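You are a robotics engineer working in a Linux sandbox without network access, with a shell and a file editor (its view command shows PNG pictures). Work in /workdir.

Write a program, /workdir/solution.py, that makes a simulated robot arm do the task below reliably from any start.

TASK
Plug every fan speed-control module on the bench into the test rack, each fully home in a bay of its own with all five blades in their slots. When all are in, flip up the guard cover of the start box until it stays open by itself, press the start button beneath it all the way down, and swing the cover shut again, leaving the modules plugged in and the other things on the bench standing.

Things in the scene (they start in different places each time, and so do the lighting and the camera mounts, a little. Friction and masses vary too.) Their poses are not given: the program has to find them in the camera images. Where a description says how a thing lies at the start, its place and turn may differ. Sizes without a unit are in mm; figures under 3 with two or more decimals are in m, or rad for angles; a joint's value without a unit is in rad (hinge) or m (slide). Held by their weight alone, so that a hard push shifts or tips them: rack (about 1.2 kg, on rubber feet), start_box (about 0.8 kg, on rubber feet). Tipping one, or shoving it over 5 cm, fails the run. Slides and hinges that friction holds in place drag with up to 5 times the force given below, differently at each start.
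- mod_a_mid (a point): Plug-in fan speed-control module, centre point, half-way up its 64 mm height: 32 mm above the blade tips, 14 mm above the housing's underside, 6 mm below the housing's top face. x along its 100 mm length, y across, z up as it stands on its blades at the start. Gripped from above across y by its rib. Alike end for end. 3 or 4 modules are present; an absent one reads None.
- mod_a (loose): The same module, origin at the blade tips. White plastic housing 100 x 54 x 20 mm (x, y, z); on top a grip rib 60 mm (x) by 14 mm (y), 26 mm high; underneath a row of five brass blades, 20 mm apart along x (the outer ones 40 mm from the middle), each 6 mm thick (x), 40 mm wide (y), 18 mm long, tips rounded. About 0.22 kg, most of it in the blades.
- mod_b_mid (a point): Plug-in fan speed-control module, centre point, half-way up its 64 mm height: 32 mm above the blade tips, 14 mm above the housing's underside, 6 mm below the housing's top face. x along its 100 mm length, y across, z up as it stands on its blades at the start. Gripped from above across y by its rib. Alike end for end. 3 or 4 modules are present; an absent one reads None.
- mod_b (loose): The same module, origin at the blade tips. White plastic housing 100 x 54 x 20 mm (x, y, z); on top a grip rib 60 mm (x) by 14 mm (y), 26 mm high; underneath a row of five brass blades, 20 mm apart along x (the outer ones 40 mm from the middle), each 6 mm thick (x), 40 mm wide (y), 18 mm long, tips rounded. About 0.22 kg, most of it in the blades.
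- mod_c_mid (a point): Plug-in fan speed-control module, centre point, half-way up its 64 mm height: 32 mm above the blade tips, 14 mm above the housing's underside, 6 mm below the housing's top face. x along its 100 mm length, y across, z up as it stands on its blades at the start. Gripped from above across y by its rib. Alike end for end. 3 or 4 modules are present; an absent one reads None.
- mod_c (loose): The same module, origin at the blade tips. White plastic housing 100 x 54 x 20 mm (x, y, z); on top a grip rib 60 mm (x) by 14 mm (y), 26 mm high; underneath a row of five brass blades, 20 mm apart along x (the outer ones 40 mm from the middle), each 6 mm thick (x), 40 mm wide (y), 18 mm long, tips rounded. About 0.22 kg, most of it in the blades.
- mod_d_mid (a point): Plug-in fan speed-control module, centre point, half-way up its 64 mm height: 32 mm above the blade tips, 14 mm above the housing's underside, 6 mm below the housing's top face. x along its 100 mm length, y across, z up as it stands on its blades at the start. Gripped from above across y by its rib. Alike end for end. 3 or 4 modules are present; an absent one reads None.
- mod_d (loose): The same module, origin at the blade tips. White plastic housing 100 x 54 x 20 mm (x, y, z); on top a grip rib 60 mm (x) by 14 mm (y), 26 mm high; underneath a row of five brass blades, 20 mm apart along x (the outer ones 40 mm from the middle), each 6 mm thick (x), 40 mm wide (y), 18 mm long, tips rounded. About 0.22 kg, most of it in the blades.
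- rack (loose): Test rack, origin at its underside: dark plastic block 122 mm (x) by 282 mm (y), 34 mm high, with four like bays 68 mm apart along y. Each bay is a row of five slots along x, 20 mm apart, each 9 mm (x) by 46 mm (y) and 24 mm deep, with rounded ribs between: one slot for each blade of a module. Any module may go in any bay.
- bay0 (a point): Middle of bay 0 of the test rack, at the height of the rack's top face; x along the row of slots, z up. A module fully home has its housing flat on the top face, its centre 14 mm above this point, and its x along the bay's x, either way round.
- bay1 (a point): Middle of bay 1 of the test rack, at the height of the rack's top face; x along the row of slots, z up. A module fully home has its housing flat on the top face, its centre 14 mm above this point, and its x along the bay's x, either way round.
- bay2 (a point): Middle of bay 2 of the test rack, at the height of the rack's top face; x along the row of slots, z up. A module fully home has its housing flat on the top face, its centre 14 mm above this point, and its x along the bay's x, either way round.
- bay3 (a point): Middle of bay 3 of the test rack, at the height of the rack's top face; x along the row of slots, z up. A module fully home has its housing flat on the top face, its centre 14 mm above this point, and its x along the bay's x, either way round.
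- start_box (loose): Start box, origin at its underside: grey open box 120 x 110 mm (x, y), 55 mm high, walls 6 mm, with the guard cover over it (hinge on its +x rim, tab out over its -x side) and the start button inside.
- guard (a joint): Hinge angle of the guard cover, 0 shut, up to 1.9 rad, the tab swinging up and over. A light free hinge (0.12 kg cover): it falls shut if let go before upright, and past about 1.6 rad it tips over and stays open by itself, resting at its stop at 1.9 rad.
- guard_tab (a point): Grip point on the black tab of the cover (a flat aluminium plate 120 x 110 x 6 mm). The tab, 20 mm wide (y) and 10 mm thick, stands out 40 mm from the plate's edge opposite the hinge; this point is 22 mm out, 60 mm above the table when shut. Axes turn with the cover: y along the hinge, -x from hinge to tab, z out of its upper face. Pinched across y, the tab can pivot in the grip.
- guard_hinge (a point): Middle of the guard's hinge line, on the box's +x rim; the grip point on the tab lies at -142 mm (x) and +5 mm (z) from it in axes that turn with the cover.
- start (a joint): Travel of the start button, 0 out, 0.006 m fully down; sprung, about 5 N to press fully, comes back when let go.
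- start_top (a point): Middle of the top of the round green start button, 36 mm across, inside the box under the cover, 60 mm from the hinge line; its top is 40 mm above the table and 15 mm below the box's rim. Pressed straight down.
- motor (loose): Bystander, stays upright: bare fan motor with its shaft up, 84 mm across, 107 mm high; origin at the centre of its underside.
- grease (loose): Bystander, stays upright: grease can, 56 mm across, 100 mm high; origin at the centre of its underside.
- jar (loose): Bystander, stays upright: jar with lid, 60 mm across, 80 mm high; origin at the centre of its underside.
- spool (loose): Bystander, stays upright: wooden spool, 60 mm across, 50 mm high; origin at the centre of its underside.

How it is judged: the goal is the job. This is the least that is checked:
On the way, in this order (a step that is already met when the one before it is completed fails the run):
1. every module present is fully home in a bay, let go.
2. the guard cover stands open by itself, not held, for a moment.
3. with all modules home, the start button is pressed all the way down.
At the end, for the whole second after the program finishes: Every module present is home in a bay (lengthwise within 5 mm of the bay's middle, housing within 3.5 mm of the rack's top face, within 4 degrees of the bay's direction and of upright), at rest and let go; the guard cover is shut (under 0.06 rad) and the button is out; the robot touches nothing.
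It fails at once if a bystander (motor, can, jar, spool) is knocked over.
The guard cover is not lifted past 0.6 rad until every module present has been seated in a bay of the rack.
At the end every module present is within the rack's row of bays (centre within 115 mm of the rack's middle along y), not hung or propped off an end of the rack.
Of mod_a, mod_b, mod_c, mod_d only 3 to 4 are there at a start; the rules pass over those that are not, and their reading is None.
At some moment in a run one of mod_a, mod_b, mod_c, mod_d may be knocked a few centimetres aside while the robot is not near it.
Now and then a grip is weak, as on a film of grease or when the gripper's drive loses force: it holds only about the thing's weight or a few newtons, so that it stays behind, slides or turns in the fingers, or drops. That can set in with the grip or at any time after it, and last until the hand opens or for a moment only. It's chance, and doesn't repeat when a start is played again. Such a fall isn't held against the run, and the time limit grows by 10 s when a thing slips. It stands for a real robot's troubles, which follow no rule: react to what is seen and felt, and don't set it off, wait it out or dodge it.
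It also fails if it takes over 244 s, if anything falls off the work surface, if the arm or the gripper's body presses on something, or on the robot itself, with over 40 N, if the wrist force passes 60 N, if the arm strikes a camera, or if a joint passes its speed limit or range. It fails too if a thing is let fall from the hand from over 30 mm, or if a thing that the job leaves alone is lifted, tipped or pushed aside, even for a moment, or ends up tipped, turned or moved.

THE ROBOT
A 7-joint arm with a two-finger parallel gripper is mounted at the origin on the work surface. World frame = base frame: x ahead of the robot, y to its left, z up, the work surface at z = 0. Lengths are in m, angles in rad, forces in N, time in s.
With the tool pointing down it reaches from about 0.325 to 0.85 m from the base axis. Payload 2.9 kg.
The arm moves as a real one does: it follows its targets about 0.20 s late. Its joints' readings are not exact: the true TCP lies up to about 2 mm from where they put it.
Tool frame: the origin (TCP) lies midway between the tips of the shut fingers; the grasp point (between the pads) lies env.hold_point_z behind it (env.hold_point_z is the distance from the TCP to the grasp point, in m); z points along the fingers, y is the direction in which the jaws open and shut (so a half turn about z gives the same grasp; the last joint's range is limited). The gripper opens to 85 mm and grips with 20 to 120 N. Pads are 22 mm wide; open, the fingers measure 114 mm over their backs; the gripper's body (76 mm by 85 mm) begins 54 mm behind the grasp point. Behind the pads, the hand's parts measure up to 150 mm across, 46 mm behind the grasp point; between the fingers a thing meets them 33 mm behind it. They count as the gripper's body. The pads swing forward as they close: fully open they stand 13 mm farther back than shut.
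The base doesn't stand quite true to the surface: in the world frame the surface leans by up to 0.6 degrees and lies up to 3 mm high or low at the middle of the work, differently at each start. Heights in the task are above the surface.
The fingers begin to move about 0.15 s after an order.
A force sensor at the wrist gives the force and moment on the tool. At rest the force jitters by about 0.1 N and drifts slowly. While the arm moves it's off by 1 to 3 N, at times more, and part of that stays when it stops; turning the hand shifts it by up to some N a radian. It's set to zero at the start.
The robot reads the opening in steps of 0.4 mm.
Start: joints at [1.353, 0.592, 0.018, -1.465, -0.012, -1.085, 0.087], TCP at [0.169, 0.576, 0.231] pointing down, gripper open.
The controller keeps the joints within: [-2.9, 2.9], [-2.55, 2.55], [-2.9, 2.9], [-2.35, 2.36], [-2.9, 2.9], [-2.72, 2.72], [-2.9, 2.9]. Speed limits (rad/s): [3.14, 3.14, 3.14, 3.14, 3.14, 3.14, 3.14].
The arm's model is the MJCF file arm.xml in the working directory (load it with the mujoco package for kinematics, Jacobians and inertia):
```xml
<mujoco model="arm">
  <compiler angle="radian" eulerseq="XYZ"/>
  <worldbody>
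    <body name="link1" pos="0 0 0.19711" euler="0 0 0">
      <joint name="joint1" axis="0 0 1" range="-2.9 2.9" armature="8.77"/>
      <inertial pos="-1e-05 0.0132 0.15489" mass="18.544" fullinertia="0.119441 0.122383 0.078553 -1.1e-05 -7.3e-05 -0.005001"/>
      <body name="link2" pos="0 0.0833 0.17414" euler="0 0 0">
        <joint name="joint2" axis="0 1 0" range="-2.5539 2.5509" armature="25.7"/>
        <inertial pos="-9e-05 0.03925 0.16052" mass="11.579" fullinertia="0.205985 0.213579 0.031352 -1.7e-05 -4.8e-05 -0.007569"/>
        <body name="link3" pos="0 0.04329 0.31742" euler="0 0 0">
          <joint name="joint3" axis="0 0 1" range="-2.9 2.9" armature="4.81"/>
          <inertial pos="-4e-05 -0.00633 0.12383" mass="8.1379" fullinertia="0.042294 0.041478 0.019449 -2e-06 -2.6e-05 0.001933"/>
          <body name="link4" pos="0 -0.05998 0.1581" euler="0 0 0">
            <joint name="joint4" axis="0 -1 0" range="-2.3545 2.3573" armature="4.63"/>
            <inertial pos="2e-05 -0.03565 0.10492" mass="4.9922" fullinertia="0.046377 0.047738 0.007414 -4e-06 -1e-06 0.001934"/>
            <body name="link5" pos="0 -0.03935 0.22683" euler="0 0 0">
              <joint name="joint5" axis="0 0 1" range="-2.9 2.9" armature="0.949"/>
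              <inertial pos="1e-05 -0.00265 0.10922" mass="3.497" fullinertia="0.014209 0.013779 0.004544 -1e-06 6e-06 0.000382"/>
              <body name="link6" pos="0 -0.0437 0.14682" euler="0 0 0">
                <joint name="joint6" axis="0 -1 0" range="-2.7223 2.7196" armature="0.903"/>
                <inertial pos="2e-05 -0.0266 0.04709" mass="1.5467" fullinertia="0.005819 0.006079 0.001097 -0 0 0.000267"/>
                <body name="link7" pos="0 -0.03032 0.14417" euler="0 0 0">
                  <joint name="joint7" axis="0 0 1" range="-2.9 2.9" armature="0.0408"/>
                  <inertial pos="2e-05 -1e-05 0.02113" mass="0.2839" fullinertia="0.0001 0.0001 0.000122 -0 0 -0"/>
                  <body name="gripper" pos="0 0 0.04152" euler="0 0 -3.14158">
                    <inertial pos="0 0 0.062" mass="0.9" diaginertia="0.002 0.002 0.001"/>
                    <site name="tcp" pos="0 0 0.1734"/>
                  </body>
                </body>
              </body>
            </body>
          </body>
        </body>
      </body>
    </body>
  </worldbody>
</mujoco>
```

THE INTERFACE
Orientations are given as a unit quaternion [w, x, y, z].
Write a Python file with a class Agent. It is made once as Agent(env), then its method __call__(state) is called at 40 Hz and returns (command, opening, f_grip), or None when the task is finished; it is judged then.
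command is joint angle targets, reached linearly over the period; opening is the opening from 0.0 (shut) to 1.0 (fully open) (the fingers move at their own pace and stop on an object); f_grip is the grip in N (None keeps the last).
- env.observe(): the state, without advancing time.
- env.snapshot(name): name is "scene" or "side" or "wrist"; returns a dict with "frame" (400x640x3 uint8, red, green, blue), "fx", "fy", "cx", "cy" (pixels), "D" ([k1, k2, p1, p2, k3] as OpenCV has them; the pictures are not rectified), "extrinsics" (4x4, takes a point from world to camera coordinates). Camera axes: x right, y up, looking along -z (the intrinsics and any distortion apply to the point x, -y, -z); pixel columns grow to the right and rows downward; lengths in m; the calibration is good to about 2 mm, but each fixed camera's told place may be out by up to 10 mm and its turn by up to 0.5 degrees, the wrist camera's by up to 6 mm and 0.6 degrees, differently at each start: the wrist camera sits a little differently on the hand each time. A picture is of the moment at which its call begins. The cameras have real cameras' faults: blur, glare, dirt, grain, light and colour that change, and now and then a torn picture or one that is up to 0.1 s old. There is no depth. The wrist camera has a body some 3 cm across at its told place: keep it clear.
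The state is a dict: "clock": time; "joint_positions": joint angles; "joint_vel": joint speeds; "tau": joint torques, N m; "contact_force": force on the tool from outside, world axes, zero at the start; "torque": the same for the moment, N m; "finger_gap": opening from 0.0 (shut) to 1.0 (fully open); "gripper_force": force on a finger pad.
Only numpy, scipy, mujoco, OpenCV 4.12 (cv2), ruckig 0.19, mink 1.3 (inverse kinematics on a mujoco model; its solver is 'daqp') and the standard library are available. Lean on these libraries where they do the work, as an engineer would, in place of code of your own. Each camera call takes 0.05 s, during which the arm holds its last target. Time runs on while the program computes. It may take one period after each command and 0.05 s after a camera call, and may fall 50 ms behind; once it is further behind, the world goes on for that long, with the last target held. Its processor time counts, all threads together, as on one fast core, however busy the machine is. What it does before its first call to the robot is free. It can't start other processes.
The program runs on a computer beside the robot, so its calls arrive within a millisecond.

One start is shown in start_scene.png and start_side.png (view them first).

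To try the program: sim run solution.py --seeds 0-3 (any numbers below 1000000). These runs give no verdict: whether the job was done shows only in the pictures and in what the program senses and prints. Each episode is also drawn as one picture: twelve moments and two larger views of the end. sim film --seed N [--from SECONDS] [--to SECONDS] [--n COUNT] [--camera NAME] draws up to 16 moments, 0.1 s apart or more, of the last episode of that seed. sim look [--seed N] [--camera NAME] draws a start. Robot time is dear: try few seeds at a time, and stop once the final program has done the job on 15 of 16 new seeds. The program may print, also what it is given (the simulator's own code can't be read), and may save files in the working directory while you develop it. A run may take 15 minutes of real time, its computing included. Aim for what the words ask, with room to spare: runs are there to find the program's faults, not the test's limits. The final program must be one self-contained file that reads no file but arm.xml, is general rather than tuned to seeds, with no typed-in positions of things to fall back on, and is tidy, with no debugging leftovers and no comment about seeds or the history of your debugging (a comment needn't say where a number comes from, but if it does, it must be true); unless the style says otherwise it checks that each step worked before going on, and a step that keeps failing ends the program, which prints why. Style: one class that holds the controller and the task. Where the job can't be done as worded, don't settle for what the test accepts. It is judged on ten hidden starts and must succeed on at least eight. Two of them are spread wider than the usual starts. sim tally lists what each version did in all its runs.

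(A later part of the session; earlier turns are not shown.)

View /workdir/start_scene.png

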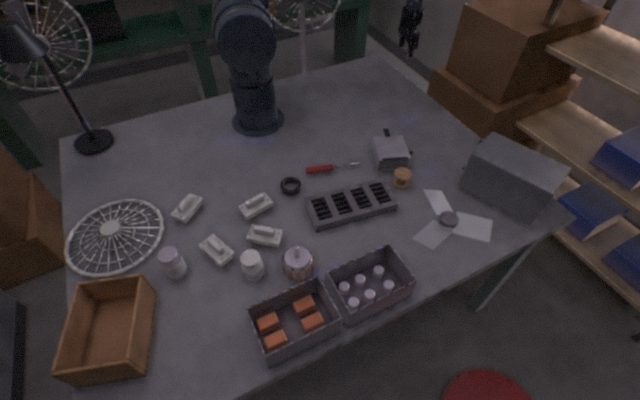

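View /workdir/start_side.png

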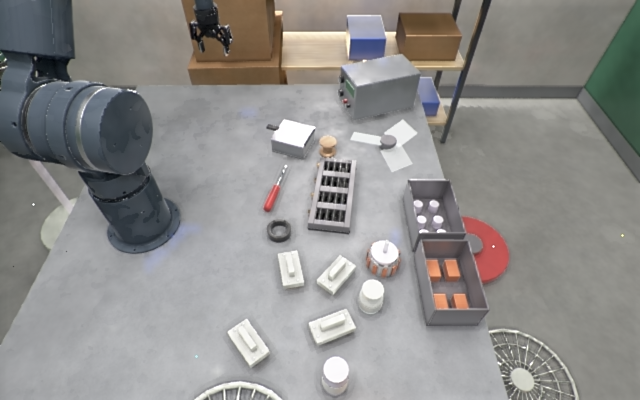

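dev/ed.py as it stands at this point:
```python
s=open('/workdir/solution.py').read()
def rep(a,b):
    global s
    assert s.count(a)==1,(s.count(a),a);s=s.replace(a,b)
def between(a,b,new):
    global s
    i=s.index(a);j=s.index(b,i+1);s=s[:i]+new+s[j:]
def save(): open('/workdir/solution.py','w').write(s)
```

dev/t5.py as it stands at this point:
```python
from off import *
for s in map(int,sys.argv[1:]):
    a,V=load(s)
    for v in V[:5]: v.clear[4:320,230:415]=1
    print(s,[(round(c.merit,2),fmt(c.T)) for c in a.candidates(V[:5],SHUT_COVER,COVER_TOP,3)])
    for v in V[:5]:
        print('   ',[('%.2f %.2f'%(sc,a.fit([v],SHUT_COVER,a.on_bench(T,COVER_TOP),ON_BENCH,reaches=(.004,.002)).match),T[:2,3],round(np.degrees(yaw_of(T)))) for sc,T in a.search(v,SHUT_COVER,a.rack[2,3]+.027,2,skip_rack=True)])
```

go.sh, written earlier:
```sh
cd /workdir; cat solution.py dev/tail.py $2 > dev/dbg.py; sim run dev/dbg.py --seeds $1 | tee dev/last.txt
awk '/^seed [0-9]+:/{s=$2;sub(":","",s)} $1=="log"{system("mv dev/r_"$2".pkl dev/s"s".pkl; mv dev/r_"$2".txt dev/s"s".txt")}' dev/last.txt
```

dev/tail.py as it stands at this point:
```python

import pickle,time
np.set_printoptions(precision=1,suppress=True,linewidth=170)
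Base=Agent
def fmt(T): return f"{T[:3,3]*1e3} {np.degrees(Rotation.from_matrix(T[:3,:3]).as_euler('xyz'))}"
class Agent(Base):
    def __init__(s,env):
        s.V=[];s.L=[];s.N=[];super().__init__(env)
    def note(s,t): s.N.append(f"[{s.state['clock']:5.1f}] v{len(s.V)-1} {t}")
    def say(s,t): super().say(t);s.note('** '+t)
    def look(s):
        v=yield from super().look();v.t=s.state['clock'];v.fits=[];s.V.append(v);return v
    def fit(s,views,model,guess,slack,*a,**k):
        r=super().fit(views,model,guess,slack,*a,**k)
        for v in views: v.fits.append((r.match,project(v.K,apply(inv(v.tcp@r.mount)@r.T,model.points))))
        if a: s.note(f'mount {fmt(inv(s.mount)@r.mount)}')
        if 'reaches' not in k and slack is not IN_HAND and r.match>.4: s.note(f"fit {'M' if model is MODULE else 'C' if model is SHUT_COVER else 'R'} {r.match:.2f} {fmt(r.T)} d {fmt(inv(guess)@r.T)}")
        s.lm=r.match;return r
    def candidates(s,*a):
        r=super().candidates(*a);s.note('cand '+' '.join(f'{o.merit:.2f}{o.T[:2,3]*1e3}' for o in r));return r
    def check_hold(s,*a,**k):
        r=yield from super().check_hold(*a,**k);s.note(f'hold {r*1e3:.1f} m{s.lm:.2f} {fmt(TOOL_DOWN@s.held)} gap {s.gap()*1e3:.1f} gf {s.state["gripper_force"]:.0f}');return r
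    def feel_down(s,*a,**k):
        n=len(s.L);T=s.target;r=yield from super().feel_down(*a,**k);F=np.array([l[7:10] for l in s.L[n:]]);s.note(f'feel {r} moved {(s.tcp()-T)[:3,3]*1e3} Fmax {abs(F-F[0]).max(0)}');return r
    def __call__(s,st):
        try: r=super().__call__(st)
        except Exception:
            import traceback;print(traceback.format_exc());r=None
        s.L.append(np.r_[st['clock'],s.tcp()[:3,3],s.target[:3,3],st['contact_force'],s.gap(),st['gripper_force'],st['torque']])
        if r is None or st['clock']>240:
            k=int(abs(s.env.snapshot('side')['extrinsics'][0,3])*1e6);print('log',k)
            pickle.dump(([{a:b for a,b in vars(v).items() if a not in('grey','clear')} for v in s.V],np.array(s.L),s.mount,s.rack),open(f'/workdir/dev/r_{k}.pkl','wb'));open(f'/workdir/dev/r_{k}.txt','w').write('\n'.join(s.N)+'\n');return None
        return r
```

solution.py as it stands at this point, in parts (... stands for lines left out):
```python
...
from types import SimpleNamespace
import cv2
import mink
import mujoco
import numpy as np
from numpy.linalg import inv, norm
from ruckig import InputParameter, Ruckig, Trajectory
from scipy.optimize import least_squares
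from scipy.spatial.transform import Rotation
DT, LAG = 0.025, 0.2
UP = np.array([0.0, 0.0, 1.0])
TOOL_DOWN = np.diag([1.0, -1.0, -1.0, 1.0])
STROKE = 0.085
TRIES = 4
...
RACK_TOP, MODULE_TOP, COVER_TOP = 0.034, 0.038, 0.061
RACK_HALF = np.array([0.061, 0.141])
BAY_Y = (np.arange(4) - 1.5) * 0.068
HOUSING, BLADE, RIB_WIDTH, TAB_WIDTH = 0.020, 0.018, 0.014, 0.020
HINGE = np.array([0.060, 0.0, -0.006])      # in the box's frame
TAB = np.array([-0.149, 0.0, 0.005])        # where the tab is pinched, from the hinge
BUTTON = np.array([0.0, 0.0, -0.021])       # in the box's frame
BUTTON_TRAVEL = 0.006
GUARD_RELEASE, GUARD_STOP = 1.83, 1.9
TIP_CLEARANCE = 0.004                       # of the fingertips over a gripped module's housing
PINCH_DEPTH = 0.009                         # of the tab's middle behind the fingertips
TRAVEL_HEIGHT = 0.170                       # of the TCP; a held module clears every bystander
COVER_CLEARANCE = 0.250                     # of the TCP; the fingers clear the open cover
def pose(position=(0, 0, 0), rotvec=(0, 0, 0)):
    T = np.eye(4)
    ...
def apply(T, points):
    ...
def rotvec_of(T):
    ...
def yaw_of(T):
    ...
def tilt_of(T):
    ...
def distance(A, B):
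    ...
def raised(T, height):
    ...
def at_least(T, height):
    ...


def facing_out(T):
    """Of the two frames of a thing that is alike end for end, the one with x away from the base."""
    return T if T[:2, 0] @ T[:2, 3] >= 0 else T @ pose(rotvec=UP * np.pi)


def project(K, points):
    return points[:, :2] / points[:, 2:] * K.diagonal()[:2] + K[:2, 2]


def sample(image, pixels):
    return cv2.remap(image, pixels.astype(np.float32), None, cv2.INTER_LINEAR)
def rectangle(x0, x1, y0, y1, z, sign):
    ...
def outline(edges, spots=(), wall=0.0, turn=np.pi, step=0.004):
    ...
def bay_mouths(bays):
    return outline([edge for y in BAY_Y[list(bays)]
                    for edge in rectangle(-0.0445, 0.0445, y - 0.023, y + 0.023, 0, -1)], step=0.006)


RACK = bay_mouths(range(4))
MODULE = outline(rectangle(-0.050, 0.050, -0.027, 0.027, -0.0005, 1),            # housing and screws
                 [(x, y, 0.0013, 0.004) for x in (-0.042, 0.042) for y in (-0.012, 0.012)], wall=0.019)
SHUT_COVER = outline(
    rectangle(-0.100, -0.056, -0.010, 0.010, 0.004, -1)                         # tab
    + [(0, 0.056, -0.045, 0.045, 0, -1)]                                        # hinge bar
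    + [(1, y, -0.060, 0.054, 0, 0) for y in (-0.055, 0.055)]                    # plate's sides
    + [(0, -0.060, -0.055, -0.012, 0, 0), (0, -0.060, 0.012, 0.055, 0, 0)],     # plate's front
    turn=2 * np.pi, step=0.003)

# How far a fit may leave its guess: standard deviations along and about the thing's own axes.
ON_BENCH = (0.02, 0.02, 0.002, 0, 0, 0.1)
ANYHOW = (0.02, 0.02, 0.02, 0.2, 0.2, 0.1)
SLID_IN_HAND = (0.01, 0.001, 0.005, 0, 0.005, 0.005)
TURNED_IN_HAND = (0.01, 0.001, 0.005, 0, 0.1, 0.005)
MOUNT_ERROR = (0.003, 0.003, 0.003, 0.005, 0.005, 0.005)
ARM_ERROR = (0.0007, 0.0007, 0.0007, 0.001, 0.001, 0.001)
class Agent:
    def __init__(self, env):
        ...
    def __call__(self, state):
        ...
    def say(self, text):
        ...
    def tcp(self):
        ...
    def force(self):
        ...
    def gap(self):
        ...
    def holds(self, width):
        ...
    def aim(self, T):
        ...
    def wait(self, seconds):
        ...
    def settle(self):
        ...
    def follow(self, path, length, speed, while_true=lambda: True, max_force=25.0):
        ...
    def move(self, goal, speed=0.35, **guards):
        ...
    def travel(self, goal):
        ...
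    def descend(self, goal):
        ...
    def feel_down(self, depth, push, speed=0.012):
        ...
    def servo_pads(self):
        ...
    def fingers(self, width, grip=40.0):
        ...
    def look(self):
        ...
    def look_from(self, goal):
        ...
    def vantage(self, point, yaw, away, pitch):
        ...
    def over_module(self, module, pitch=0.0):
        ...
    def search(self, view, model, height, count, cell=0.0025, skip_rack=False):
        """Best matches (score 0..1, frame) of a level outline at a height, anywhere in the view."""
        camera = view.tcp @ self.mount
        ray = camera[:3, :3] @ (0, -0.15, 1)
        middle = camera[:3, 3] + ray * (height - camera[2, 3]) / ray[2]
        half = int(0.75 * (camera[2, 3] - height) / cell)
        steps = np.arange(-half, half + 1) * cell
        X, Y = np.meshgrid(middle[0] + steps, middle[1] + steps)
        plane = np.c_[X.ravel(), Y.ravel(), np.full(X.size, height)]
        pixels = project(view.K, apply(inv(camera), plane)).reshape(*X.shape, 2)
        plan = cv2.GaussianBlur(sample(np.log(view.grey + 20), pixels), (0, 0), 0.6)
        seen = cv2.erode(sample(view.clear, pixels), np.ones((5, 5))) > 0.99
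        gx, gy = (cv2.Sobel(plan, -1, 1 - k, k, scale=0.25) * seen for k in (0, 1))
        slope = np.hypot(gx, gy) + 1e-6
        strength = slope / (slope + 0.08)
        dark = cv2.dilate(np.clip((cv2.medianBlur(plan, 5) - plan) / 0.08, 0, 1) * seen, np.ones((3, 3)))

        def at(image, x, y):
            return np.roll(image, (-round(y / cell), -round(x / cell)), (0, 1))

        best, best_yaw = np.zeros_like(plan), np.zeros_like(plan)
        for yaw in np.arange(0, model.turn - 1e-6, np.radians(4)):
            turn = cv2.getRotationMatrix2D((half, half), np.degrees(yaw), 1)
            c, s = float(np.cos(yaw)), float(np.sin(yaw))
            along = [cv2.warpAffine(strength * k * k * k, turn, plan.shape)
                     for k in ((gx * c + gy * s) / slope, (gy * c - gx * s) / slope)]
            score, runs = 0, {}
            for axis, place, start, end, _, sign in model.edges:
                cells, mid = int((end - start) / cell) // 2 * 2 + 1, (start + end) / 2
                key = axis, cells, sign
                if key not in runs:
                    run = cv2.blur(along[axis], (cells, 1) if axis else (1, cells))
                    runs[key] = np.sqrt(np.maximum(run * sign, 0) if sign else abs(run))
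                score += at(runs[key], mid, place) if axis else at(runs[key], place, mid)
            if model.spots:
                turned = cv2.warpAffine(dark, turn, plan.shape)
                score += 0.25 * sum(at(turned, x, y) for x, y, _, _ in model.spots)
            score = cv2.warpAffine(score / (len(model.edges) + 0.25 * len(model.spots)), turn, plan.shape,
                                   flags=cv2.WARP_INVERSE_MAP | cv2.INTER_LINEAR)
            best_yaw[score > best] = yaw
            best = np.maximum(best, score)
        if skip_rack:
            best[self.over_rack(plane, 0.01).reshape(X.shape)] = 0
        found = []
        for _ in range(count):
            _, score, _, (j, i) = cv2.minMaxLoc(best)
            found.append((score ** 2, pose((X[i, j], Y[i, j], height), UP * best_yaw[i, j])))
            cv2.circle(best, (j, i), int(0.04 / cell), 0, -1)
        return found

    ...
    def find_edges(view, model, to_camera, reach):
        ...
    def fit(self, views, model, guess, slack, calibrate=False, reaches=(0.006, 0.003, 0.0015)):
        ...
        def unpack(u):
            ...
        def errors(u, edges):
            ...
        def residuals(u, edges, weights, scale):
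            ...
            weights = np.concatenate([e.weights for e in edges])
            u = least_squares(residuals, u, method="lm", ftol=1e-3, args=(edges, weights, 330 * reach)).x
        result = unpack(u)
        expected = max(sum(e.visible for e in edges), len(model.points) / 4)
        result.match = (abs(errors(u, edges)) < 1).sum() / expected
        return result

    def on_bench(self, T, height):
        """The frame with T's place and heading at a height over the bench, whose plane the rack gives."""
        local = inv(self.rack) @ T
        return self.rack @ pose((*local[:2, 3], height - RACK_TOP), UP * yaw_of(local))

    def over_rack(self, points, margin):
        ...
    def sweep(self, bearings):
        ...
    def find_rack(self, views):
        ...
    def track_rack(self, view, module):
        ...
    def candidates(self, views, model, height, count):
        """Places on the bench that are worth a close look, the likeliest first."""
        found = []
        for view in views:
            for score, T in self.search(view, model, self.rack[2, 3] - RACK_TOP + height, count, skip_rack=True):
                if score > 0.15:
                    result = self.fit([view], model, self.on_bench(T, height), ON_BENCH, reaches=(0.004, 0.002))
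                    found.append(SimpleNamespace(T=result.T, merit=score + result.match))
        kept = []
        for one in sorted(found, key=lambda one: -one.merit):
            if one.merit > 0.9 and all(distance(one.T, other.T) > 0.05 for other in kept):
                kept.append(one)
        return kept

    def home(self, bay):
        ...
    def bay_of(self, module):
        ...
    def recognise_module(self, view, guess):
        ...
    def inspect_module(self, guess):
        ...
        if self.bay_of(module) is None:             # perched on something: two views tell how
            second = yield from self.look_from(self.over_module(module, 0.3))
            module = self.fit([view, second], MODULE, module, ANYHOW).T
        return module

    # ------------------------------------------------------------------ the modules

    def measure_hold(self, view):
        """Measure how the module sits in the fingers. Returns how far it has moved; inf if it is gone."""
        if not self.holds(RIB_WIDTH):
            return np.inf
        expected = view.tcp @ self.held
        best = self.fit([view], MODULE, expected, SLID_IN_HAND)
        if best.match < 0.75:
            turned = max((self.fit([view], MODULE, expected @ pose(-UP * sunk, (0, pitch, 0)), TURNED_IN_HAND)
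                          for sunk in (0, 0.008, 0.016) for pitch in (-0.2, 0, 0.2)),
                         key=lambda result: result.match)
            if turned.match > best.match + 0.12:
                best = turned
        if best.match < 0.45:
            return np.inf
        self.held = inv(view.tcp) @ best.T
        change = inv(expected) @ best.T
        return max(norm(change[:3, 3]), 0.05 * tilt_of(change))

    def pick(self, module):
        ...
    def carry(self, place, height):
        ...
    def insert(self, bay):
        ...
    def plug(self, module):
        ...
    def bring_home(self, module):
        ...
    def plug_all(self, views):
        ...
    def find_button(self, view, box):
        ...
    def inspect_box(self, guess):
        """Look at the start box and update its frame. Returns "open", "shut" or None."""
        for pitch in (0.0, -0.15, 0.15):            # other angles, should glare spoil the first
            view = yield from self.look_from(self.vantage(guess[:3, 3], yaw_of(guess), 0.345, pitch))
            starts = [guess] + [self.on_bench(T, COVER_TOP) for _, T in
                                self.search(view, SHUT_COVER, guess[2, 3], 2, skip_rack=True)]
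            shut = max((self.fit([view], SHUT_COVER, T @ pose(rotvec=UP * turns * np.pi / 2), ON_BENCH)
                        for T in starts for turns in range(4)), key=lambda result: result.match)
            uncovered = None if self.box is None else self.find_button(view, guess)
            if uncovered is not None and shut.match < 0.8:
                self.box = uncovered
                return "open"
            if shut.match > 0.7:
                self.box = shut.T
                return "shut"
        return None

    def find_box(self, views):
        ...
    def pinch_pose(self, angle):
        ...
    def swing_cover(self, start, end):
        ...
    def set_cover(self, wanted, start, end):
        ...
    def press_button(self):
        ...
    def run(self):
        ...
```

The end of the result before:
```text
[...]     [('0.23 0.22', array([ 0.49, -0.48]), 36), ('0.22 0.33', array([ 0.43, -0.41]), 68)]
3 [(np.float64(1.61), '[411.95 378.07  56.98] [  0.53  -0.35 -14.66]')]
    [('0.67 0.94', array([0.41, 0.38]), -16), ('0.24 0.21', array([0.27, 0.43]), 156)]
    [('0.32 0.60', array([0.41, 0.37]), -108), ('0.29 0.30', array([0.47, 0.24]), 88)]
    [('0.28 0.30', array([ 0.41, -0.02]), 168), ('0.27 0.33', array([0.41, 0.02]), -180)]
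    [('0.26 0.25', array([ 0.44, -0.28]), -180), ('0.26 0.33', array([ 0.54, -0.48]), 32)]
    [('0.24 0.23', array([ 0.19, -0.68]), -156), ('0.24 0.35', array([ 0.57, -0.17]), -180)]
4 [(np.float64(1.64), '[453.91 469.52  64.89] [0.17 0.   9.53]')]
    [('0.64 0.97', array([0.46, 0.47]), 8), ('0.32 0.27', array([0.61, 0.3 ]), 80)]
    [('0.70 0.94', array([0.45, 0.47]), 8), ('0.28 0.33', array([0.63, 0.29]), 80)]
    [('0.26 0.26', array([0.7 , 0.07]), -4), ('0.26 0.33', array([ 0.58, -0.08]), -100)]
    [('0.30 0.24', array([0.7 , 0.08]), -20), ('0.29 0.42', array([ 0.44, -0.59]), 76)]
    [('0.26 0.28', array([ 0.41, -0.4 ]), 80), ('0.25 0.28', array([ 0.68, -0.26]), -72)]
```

```bash
cd /workdir/dev; python - <<'E'
from ed import *
rep('''    rectangle(-0.100, -0.056, -0.010, 0.010, 0.004, -1)                         # tab
    + [(0, 0.056, -0.045, 0.045, 0, -1)]                                        # hinge bar
''','''    [(0, -0.100, -0.010, 0.010, 0.004, 0), (0, -0.056, -0.010, 0.010, 0.004, 1)]    # tab's ends
    + [(1, y, -0.100, -0.056, 0.004, 0) for y in (-0.010, 0.010)]               # tab's sides
    + [(0, 0.056, -0.045, 0.045, 0, -1)]                                        # hinge bar
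''')
rep('''                score += at(runs[key], mid, place) if axis else at(runs[key], place, mid)''','''                score += weight * (at(runs[key], mid, place) if axis else at(runs[key], place, mid))''')
rep('''            for axis, place, start, end, _, sign in model.edges:
                cells''','''            for weight, (axis, place, start, end, _, sign) in zip(weights, model.edges):
                cells''')
rep('''        best, best_yaw =''','''        weights = np.sqrt([end - start for _, _, start, end, _, _ in model.edges], dtype=np.float32)
        weights /= weights.mean()
        best, best_yaw =''')
rep('''                    result = self.fit([view], model, self.on_bench(T, height), ON_BENCH, reaches=(0.004, 0.002))
''','''                    result = self.fit_any_way_round(view, model, self.on_bench(T, height))
''')
rep('''            shut = max((self.fit([view], SHUT_COVER, T @ pose(rotvec=UP * turns * np.pi / 2), ON_BENCH)
                        for T in starts for turns in range(4)), key=lambda result: result.match)
''','''            shut = best_of(self.fit_any_way_round(view, SHUT_COVER, T) for T in starts)
''')
rep('''turned = max((self.fit([view], MODULE, expected @ pose(-UP * sunk, (0, pitch, 0)), TURNED_IN_HAND)
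                          for sunk in (0, 0.008, 0.016) for pitch in (-0.2, 0, 0.2)),
                         key=lambda result: result.match)''','''turned = best_of(self.fit([view], MODULE, expected @ pose(-UP * sunk, (0, pitch, 0)), TURNED_IN_HAND)
                             for sunk in (0, 0.008, 0.016) for pitch in (-0.2, 0, 0.2))''')
rep('def project(','''def best_of(fits):
    return max(fits, key=lambda result: result.match)


def project(''')
rep('    def on_bench','''    def fit_any_way_round(self, view, model, guess):
        return best_of(self.fit([view], model, guess @ pose(rotvec=UP * turn), ON_BENCH)
                       for turn in np.arange(0, model.turn, np.pi / 2))

    def on_bench''')
save()
E
cat >> t5.py <<'E'
    print('MOD',[(round(float(c.merit),2),c.T[:2,3]) for c in a.candidates(V[:5],MODULE,MODULE_TOP,6)])
E
python - <<'E'
s=open('tail.py').read()
s=s.replace("def check_hold","def measure_hold").replace("r=yield from super().check_hold","r=super().measure_hold").replace("if a: s.note","if 'calibrate' in k: s.note").replace("mount {fmt(inv(s.mount)@r.mount)}","mount {fmt(inv(s.mount)@r.mount)} {r.match:.2f} rack {fmt(r.T)}")
i=s.index("        if 'reaches' not in k");j=s.index("        s.lm=")
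s=s[:i]+s[j:]
s=s.replace("    def feel_down","""    def inspect_module(s,g):
        r=yield from super().inspect_module(g);s.note('module '+('None' if r is None else f'{fmt(r)} d {fmt(inv(facing_out(g))@r)}')+f' m{max([f[0] for f in s.V[-1].fits if len(f[1])==len(MODULE.points)]+[0]):.2f}');return r
    def inspect_box(s,g):
        r=yield from super().inspect_box(g);s.note(f'box {r} '+(f'{fmt(s.box)} d {fmt(inv(g)@s.box)}' if r else '')+f' m{max(f[0] for f in s.V[-1].fits):.2f}');return r
    def swing_cover(s,*a):
        n=len(s.L);yield from super().swing_cover(*a);F=np.array([l[7:10] for l in s.L[n:]]);s.note(f'swing F {(F-F[0]).min(0)} {(F-F[0]).max(0)}')
    def feel_down""")
open('tail.py','w').write(s)
E
cd ..; python dev/t5.py 1 2 3 4 | grep -v '^    '; time bash dev/go.sh 1,3,7,8; for s in 1 3 7 8; do echo == $s; cat dev/s$s.txt; done
```

```text
1 [(np.float64(1.41), '[498.77 259.93  54.59] [ 0.03  0.17 11.26]')]
MOD [(1.79, array([ 0.5 , -0.41])), (1.76, array([ 0.69, -0.11])), (1.7, array([ 0.53, -0.13])), (1.69, array([ 0.48, -0.27]))]
2 [(np.float64(1.65), '[475.4  389.62  61.94] [  0.69  -0.01 -29.15]')]
MOD [(1.77, array([ 0.46, -0.34])), (1.74, array([ 0.66, -0.23])), (1.7, array([ 0.35, -0.3 ])), (1.69, array([ 0.4 , -0.19]))]
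3 [(np.float64(1.61), '[412.07 378.06  57.14] [  0.53  -0.35 -14.74]')]
MOD [(1.76, array([ 0.52, -0.22])), (1.76, array([ 0.62, -0.33])), (1.73, array([ 0.68, -0.1 ])), (1.55, array([ 0.39, -0.29]))]
4 [(np.float64(1.64), '[453.87 469.53  64.9 ] [0.17 0.   9.43]')]
MOD [(1.8, array([ 0.42, -0.26])), (1.79, array([ 0.49, -0.15])), (1.77, array([ 0.53, -0.37]))]
seed 1: ran (141.8 s, 7.9 s of it while the program computed)
  peaks (forces smoothed over 0.04 s; joint_speed as a share of its limit): {'wrist_N': 17.91, 'joint_speed': 0.72}
  printed:
    [ 43.3 s] module home in bay 3
    [ 62.8 s] module home in bay 2
    [ 82.3 s] module home in bay 1
    [103.1 s] module home in bay 0
    [121.0 s] the cover is open
    [127.8 s] start button pressed
    [140.3 s] the cover is shut
    log 541102
seed 3: ran (140.37 s, 7.57 s of it while the program computed)
  peaks (forces smoothed over 0.04 s; joint_speed as a share of its limit): {'wrist_N': 24.22, 'joint_speed': 0.73}
  printed:
    [ 43.2 s] module home in bay 3
    [ 61.9 s] module home in bay 2
    [ 80.9 s] module home in bay 1
    [100.7 s] module home in bay 0
    [119.0 s] the cover is open
    [126.2 s] start button pressed
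    [138.7 s] the cover is shut
    log 535191
seed 7: ran (141.9 s, 7.88 s of it while the program computed)
  peaks (forces smoothed over 0.04 s; joint_speed as a share of its limit): {'wrist_N': 18.18, 'joint_speed': 0.7}
  printed:
    [ 43.2 s] module home in bay 3
    [ 63.8 s] module home in bay 2
    [ 83.0 s] module home in bay 1
    [102.0 s] module home in bay 0
    [120.7 s] the cover is open
    [127.8 s] start button pressed
    [140.3 s] the cover is shut
    log 519378
seed 8: ran (141.91 s, 6.36 s of it while the program computed)
  peaks (forces smoothed over 0.04 s; joint_speed as a share of its limit): {'wrist_N': 22.19, 'joint_speed': 0.73}
  printed:
    [ 43.7 s] module home in bay 3
    [ 63.5 s] module home in bay 2
    [ 82.4 s] module home in bay 1
    [103.5 s] module home in bay 0
    [120.7 s] the cover is open
    [127.9 s] start button pressed
    [140.3 s] the cover is shut
    log 542272
seed 1 drawn, picture: /workdir/pics/film_15_1.png
seed 3 drawn, picture: /workdir/pics/film_15_3.png
seed 7 drawn, picture: /workdir/pics/film_15_7.png
seed 8 drawn, picture: /workdir/pics/film_15_8.png
4 run
== 1
[ 22.9] v10 mount [ 4.3 -2.   0.6] [0.1 0.2 0.1] 0.96 rack [665.7 136.9  30.5] [0.1 0.2 2.3]
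[ 22.9] v10 cand 1.78[ 500.6 -408.2] 1.77[ 681.9 -108.9] 1.73[ 476.4 -267.9] 1.65[ 531.6 -122.2]
[ 27.1] v11 module [ 677.6 -109.2   33. ] [0.1 0.2 1.9] d [-4.3 -0.1 -0.3] [ 0.   0.  -0.1] m0.98
[ 31.3] v12 hold 0.9 m0.89 [-0.1  0.  -4.9] [0.  0.  0.1] gap 12.7 gf 70
[ 32.4] v13 hold 0.3 m0.89 [-0.1  0.1 -5.1] [0.  0.  0.1] gap 12.7 gf 69
[ 36.7] v14 hold 0.5 m0.94 [-0.2  0.  -5.6] [0.  0.  0.1] gap 12.7 gf 69
[ 40.3] v14 feel True moved [  0.5   0.4 -25.5] Fmax [ 3.7  1.3 15.2]
[ 43.3] v15 module [662.9 239.5  48.8] [0.2 0.2 2.6] d [ 1.3  0.6 -1.9] [0.1 0.  0.3] m0.96
[ 43.3] v15 ** module home in bay 3
[ 46.2] v16 module [ 530.6 -119.6   33.9] [ -0.2   0.1 -81.8] d [-2.7 -0.6 -0. ] [0.  0.  0.1] m0.92
[ 50.3] v17 hold 4.4 m0.76 [ 1.2 -0.2 -1.5] [-0.   5.  -0.1] gap 12.7 gf 69
[ 51.6] v18 hold 0.3 m0.78 [ 0.9 -0.2 -1.6] [-0.   5.2 -0.1] gap 12.7 gf 68
[ 56.1] v19 hold 4.9 m0.91 [ 1.   0.  -4.6] [-0.  -0.5 -0. ] gap 12.7 gf 68
[ 59.9] v19 feel True moved [  0.7  -0.1 -25.2] Fmax [ 4.   0.7 17.9]
[ 62.8] v20 module [665.8 171.1  48.6] [ 0.3 -1.1  2.6] d [ 1.1 -0.2 -2. ] [ 0.2 -1.3  0.2] m0.92
[ 62.8] v20 ** module home in bay 2
[ 65.8] v21 module [ 475.9 -266.4   34.4] [ -0.1   0.1 -70.6] d [-1.5 -0.   0.4] [0.  0.  0.1] m0.94
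[ 70.0] v22 hold 5.2 m0.70 [-0.3 -0.1 -1.3] [0.  5.9 0.1] gap 13.4 gf 28
[ 71.1] v23 hold 2.1 m0.85 [-0.4 -0.2 -3.3] [0.  6.  0.1] gap 12.3 gf 74
[ 75.7] v24 hold 5.8 m0.84 [-0.6  0.1 -7.7] [ 0.  -0.7  0.1] gap 12.3 gf 74
[ 79.6] v24 feel True moved [  0.1  -0.3 -25.8] Fmax [ 3.6  1.2 12.6]
[ 82.3] v25 module [667.9 102.6  48. ] [ 0.6 -0.5  2.4] d [ 0.7 -0.4 -2.5] [ 0.5 -0.7 -0.1] m0.94
[ 82.3] v25 ** module home in bay 1
[ 87.1] v27 module [ 464.7 -352.1   34.3] [ 0.1  0.1 15.6] d [-21.8  62.9   0.3] [0.  0.  2.1] m0.94
[ 91.2] v28 hold 1.5 m0.89 [-1.4  0.1 -4.6] [0.  0.  0.1] gap 12.7 gf 69
[ 92.3] v29 hold 0.0 m0.91 [-1.4  0.1 -4.7] [0.  0.  0.1] gap 12.7 gf 68
[ 96.9] v30 hold 0.0 m0.93 [-1.4  0.1 -4.7] [-0.  0.  0.] gap 12.7 gf 68
[100.3] v30 feel True moved [  0.2   0.  -25.1] Fmax [ 3.1  1.2 12.7]
[103.1] v31 module [670.6  35.3  48.1] [-1.3 -1.   2.4] d [ 1.   0.2 -2.3] [-1.4 -1.2 -0. ] m0.94
[103.1] v31 ** module home in bay 0
[103.1] v31 cand 1.41[499.5 263.7]
[108.1] v32 box shut [497.3 263.   57.2] [ 0.1  0.2 10.3] d [-2.3 -0.3 -1.6] [-0.   0.  -0.1] m0.94
[119.2] v32 swing F [-5.2 -2.1 -4.2] [3.6 2.2 8.3]
[121.0] v33 box open [491.9 262.5  57.3] [ 0.1  0.2 10.3] d [-5.4  0.5  0. ] [ 0.  0. -0.] m0.64
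[121.0] v33 ** the cover is open
[126.2] v33 feel True moved [  0.5  -0.7 -12.1] Fmax [ 2.4  3.2 17.5]
[127.8] v33 ** start button pressed
[139.0] v33 swing F [-4.3 -3.2 -5.4] [ 4.3  7.2 15.2]
[140.3] v34 box shut [479.7 260.3  57.2] [ 0.1  0.2 10.2] d [-12.4   0.1  -0.1] [ 0.   0.  -0.1] m0.93
[140.3] v34 ** the cover is shut
== 3
[ 22.9] v10 mount [ 0.1 -0.4  1.7] [0.1 0.2 0.1] 0.99 rack [489.1  48.6  30.2] [ 0.4 -0.5 -4.1]
[ 22.9] v10 cand 1.78[ 523.2 -216.1] 1.74[ 618.5 -326.4] 1.71[681.3 -95.9] 1.55[ 386.8 -288.7]
[ 27.0] v11 module [679.6 -96.6  34.6] [-0.4 -0.5 74.5] d [-1.1  1.4  0.5] [ 0.  0. -0.] m0.94
[ 31.2] v12 hold 2.2 m0.95 [-0.6  0.1 -6.1] [-0.   0.1 -0. ] gap 12.7 gf 69
[ 32.4] v13 hold 0.1 m0.93 [-0.6  0.1 -6.2] [-0.   0.1 -0. ] gap 12.7 gf 68
[ 37.0] v14 hold 0.6 m0.95 [-0.5 -0.  -5.6] [-0.   0.2 -0.1] gap 12.7 gf 67
[ 40.5] v14 feel True moved [  0.3  -0.  -25.5] Fmax [ 3.2  1.4 11.1]
[ 43.2] v15 module [497.1 150.7  49.1] [ 1.8  0.8 -3.9] d [ 0.9  0.6 -1.9] [1.4 1.3 0.2] m0.96
[ 43.2] v15 ** module home in bay 3
[ 46.1] v16 module [ 520.7 -215.5   32.2] [  0.6   0.3 -87.4] d [-0.8 -2.5  0.6] [ 0.   0.  -1.1] m1.00
[ 50.3] v17 hold 0.7 m0.93 [ 0.6 -0.1 -4.4] [0. 0. 0.] gap 12.7 gf 69
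[ 51.4] v18 hold 0.0 m0.95 [ 0.6 -0.1 -4.4] [0.  0.1 0.1] gap 12.7 gf 68
[ 55.8] v19 hold 0.4 m0.97 [ 0.6 -0.1 -4. ] [0.  0.1 0.1] gap 12.7 gf 68
[ 59.2] v19 feel True moved [  0.4  -0.5 -24.5] Fmax [ 3.3  1.7 12.7]
[ 61.9] v20 module [491.5  82.4  49.8] [ 1.2  0.2 -4. ] d [-0.4 -0.5 -0.6] [0.8 0.7 0.1] m0.98
[ 61.9] v20 ** module home in bay 2
[ 65.0] v21 module [ 386.8 -287.5   30.4] [   0.4    0.5 -102. ] d [-1.2 -0.2 -0. ] [-0.  0. -0.] m0.94
[ 69.1] v22 hold 0.3 m0.97 [ 0.1 -0.1 -3.7] [-0.   0.1 -0. ] gap 12.7 gf 69
[ 70.2] v23 hold 0.1 m0.97 [ 0.2 -0.1 -3.7] [-0.   0.2 -0. ] gap 12.7 gf 68
[ 74.8] v24 hold 0.2 m0.93 [ 0.1 -0.1 -3.6] [0.  0.2 0. ] gap 12.7 gf 68
[ 78.2] v24 feel True moved [  0.1  -0.6 -23.7] Fmax [ 4.7  3.2 26.8]
[ 80.9] v25 module [486.8  13.7  49.2] [ 1.7 -0.1 -4.2] d [-0.1 -1.  -0.7] [ 1.3  0.4 -0.2] m0.98
[ 80.9] v25 ** module home in bay 1
[ 85.1] v27 module [ 603.7 -272.2   33.5] [  0.6  -0.3 -25.9] d [-43.2  36.    1.3] [0.  0.  9.1] m0.89
[ 89.0] v28 hold 2.8 m0.89 [-1.9 -0.4 -6. ] [-0.   0.  -0.2] gap 12.3 gf 71
[ 90.2] v29 hold 0.1 m0.91 [-1.8 -0.3 -5.9] [-0.   0.1 -0.3] gap 12.3 gf 70
[ 94.5] v30 hold 0.4 m0.98 [-1.8 -0.2 -5.5] [-0.   0.2 -0.5] gap 12.3 gf 70
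[ 97.8] v30 feel True moved [  0.2   0.2 -23.6] Fmax [ 4.4  5.1 25.6]
[100.7] v31 module [482.6 -52.8  48.9] [ 1.2 -0.4 -4.2] d [ 0.6  0.6 -0.6] [ 0.8  0.1 -0.1] m0.99
[100.7] v31 ** module home in bay 0
[100.7] v31 cand 1.61[411.1 378.5]
[106.2] v32 box shut [410.7 377.6  56.9] [  0.5  -0.4 -14.7] d [-0.1 -1.  -2.5] [-0.   0.  -0.1] m0.95
[117.3] v32 swing F [-3.2 -2.7 -5.1] [3.2 3.6 8. ]
[119.0] v33 box open [409.8 379.1  57. ] [  0.5  -0.4 -14.7] d [-1.3  1.3  0. ] [0. 0. 0.] m0.65
[119.0] v33 ** the cover is open
[124.4] v33 feel True moved [  0.7  -0.5 -14.4] Fmax [ 3.3  1.4 18.3]
[126.2] v33 ** start button pressed
[137.4] v33 swing F [-7.1 -2.8 -3.5] [ 9.2  6.5 16.5]
[138.7] v34 box shut [409.9 379.6  57.1] [  0.5  -0.4 -14.6] d [0.  0.5 0.2] [0.  0.  0.1] m0.99
[138.7] v34 ** the cover is shut
== 7
[ 23.1] v10 mount [ 2.4 -0.2  0.9] [ 0.2 -0.   0.1] 0.98 rack [680.   66.7  34.8] [  0.7  -0.1 -10. ]
[ 23.1] v10 cand 1.79[ 579.1 -173.9] 1.78[ 600.5 -336.9] 1.77[ 473.  -276.2] 1.74[ 447.7 -394.7]
[ 27.3] v11 module [ 577.4 -172.8   35. ] [ 0.4 -0.6 31.7] d [-0.8  1.8  0.4] [-0.  0. -0.] m0.97
[ 31.4] v12 hold 0.5 m0.98 [-0.4  0.1 -4.3] [0.  0.1 0.1] gap 12.7 gf 69
[ 32.5] v13 hold 0.0 m0.98 [-0.3  0.1 -4.3] [0.  0.1 0.2] gap 12.7 gf 68
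[ 36.9] v14 hold 0.1 m0.93 [-0.3 -0.  -4.2] [0.  0.1 0.2] gap 12.7 gf 68
[ 40.3] v14 feel True moved [  0.2   0.  -24.5] Fmax [ 5.   0.8 16.3]
[ 43.2] v15 module [699.1 167.2  54.6] [ 1.2  1.1 -9.9] d [ 1.4  0.5 -1.4] [0.5 1.3 0.1] m0.98
[ 43.2] v15 ** module home in bay 3
[ 47.8] v17 module [ 427.  -295.5   33.3] [  0.2   0.7 -94. ] d [ 24.8 -43.2   0.1] [0.  0.  3.1] m0.96
[ 51.8] v18 hold 0.5 m0.95 [ 0.4  0.  -4.3] [0.  0.1 0.2] gap 12.7 gf 69
[ 52.8] v19 hold 0.1 m0.93 [ 0.5 -0.  -4.4] [0.  0.1 0.2] gap 12.7 gf 68
[ 57.5] v20 hold 0.6 m0.93 [ 0.5 -0.  -3.8] [0.  0.2 0.3] gap 12.7 gf 68
[ 61.0] v20 feel True moved [  0.3  -0.5 -23.9] Fmax [ 3.9  0.8 13.8]
[ 63.8] v21 module [686.7  99.6  53.9] [ 1.3  0.7 -9.8] d [ 0.2 -0.4 -1.4] [0.7 0.8 0.2] m0.99
[ 63.8] v21 ** module home in bay 2
[ 67.0] v22 module [ 599.1 -336.5   33.3] [ 0.4 -0.6 33.1] d [-1.   1.2  0.4] [ 0.   0.  -0.1] m0.94
[ 71.2] v23 hold 0.4 m0.95 [-0.1  0.2 -4.4] [0.  0.1 0. ] gap 12.7 gf 69
[ 72.4] v24 hold 0.1 m0.92 [-0.1  0.2 -4.2] [0.  0.1 0.1] gap 12.7 gf 68
[ 76.7] v25 hold 0.2 m0.93 [-0.   0.1 -4.1] [-0.   0.2  0. ] gap 12.7 gf 68
[ 80.1] v25 feel True moved [  0.1   0.6 -24.1] Fmax [ 4.2  2.  17. ]
[ 83.0] v26 module [674.1  33.4  52.7] [ 1.3 -0.  -9.9] d [-0.1  0.3 -1.7] [0.6 0.1 0.2] m0.98
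[ 83.0] v26 ** module home in bay 1
[ 85.8] v27 module [ 446.7 -393.1   32.3] [  0.7  -0.1 -12.3] d [-1.3  1.4  0.3] [-0.  0.  0.] m0.92
[ 90.0] v28 hold 0.9 m0.93 [-0.9  0.1 -4.2] [0.  0.1 0. ] gap 12.7 gf 69
[ 91.1] v29 hold 0.1 m0.93 [-0.9  0.1 -4.1] [0.  0.1 0. ] gap 12.7 gf 68
[ 95.7] v30 hold 0.1 m0.93 [-0.9  0.  -4.3] [0.  0.2 0. ] gap 12.7 gf 68
[ 99.2] v30 feel True moved [  0.1   0.2 -24.2] Fmax [ 4.1  1.9 16. ]
[102.0] v31 module [662.8 -33.4  52.2] [ 1.3  0.5 -9.8] d [ 0.6  0.7 -1.4] [0.6 0.6 0.3] m0.98
[102.0] v31 ** module home in bay 0
[102.0] v31 cand 1.66[531.3 392.1]
[107.8] v32 box shut [531.4 393.   63.3] [ 0.5 -0.5 21.4] d [ 0.4  0.8 -0.3] [ 0.   0.  -0.3] m1.00
[118.9] v32 swing F [-6.  -2.7 -4.7] [3.8 2.  6.7]
[120.7] v33 box open [526.3 392.7  63.3] [ 0.5 -0.5 21.4] d [-4.9  1.5 -0. ] [0. 0. 0.] m0.67
[120.7] v33 ** the cover is open
[126.1] v33 feel True moved [  0.6  -0.1 -13.9] Fmax [ 2.6  1.7 16.8]
[127.8] v33 ** start button pressed
[138.9] v33 swing F [-4.3 -2.6 -6.5] [ 4.4  8.3 16.2]
[140.3] v34 box shut [511.8 387.3  63. ] [ 0.5 -0.5 21.8] d [-15.4   0.3  -0.1] [0.  0.  0.4] m1.00
[140.3] v34 ** the cover is shut
== 8
[ 23.2] v10 mount [ 2.1 -1.6  1.1] [ 0.  -0.2 -0.1] 0.98 rack [522.3  81.9  32.5] [ 0.2  0.1 -0.8]
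[ 23.2] v10 cand 1.75[ 499.9 -353. ] 1.69[ 600.  -254.7] 1.64[ 470.2 -186.4] 1.55[ 311.3 -335.8]
[ 27.5] v11 module [ 470.2 -185.8   34.3] [  -0.1    0.2 -104.1] d [-0.6 -0.1 -0.7] [-0.  0. -0.] m0.87
[ 31.7] v12 hold 1.0 m0.92 [ 0.8  0.5 -4.1] [0.  0.1 0. ] gap 12.7 gf 69
[ 32.8] v13 hold 0.1 m0.93 [ 0.9  0.5 -4. ] [0.  0.1 0. ] gap 12.7 gf 68
[ 37.5] v14 hold 0.5 m0.92 [ 0.9  0.6 -3.6] [-0.   0.2 -0. ] gap 12.7 gf 68
[ 40.9] v14 feel True moved [  0.3  -0.1 -25.1] Fmax [ 3.8  0.9 20.7]
[ 43.7] v15 module [523.9 184.2  51.1] [ 1.7  1.5 -0.9] d [ 0.1  0.4 -1.8] [ 1.5  1.4 -0. ] m0.95
[ 43.7] v15 ** module home in bay 3
[ 47.0] v16 module [ 599.6 -253.7   34.5] [  -0.1    0.2 -106.9] d [-0.8 -0.8  0.6] [ 0.   0.  -0.2] m0.87
[ 51.2] v17 hold 0.9 m0.93 [ 0.4  0.6 -4.6] [0.  0.1 0. ] gap 13.0 gf 52
[ 52.3] v18 hold 0.1 m0.95 [ 0.4  0.6 -4.6] [-0.   0.2 -0. ] gap 13.0 gf 51
[ 57.3] v19 hold 0.4 m0.92 [ 0.3  0.7 -4.3] [-0.   0.2 -0.1] gap 13.0 gf 51
[ 60.7] v19 feel True moved [  0.3  -0.3 -25.2] Fmax [1.5 1.1 8.6]
[ 63.5] v20 module [522.7 115.7  51.2] [ 0.6  0.7 -0.8] d [ 0.3 -0.4 -1.4] [0.4 0.6 0. ] m0.94
[ 63.5] v20 ** module home in bay 2
[ 66.5] v21 module [ 499.7 -352.    35.4] [  0.1   0.2 -31.5] d [-0.7  0.7  1.1] [0. 0. 0.] m0.91
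[ 70.6] v22 hold 1.0 m0.93 [-0.7  0.7 -4.3] [-0.   0.1 -0.1] gap 12.7 gf 70
[ 71.7] v23 hold 0.0 m0.93 [-0.7  0.7 -4.3] [-0.   0.1 -0.1] gap 12.7 gf 69
[ 76.2] v24 hold 0.3 m0.91 [-0.6  0.8 -4. ] [-0.   0.1 -0.1] gap 12.7 gf 69
[ 79.5] v24 feel True moved [  0.1  -0.3 -23.4] Fmax [ 4.2  2.6 21.9]
[ 82.4] v25 module [521.8  46.   51.7] [ 1.   0.8 -0.8] d [ 0.3 -2.  -0.7] [ 0.7  0.7 -0.1] m0.96
[ 82.4] v25 ** module home in bay 1
[ 87.2] v27 module [ 314.5 -272.3   34.4] [  -0.2    0.1 -127.1] d [-54.1 -33.3  -1.2] [ 0.   0.  -2.6] m0.90
[ 91.3] v28 hold 2.1 m0.88 [ 1.4  0.6 -2.6] [-0.   0.1 -0. ] gap 12.7 gf 70
[ 92.4] v29 hold 0.1 m0.88 [ 1.4  0.6 -2.6] [-0.   0.1 -0.1] gap 12.7 gf 68
[ 97.4] v30 hold 0.2 m0.95 [ 1.4  0.6 -2.4] [-0.   0.2 -0.1] gap 12.7 gf 68
[100.7] v30 feel True moved [ -0.3  -0.3 -23.6] Fmax [ 4.1  3.  24.7]
[103.5] v31 module [521.  -22.8  51.2] [ 0.4 -0.1 -0.9] d [ 0.3 -2.5 -1. ] [ 0.2 -0.2 -0.1] m0.96
[103.5] v31 ** module home in bay 0
[103.5] v31 cand 1.68[363.7 369.7]
[107.8] v32 box shut [363.8 369.5  59.9] [ 0.2 -0.  34.4] d [-0.  -0.3 -1. ] [0.  0.  0.1] m1.00
[118.9] v32 swing F [-3.9 -3.3 -4.6] [ 3.   2.8 10.4]
[120.7] v33 box open [361.7 368.4  59.9] [ 0.2 -0.  34.4] d [-2.3  0.4  0. ] [0. 0. 0.] m0.60
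[120.7] v33 ** the cover is open
[126.2] v33 feel True moved [  0.5  -0.4 -14.7] Fmax [ 3.3  1.7 20.3]
[127.9] v33 ** start button pressed
[139.1] v33 swing F [-3.6 -2.3 -5.7] [ 2.7  8.7 20.3]
[140.3] v34 box shut [348.3 359.9  59.8] [ 0.2 -0.  34.2] d [-15.8   0.5  -0.1] [ 0.   0.  -0.2] m0.97
[140.3] v34 ** the cover is shut

real	6m15.164s
user	0m0.079s
sys	0m0.068s
```

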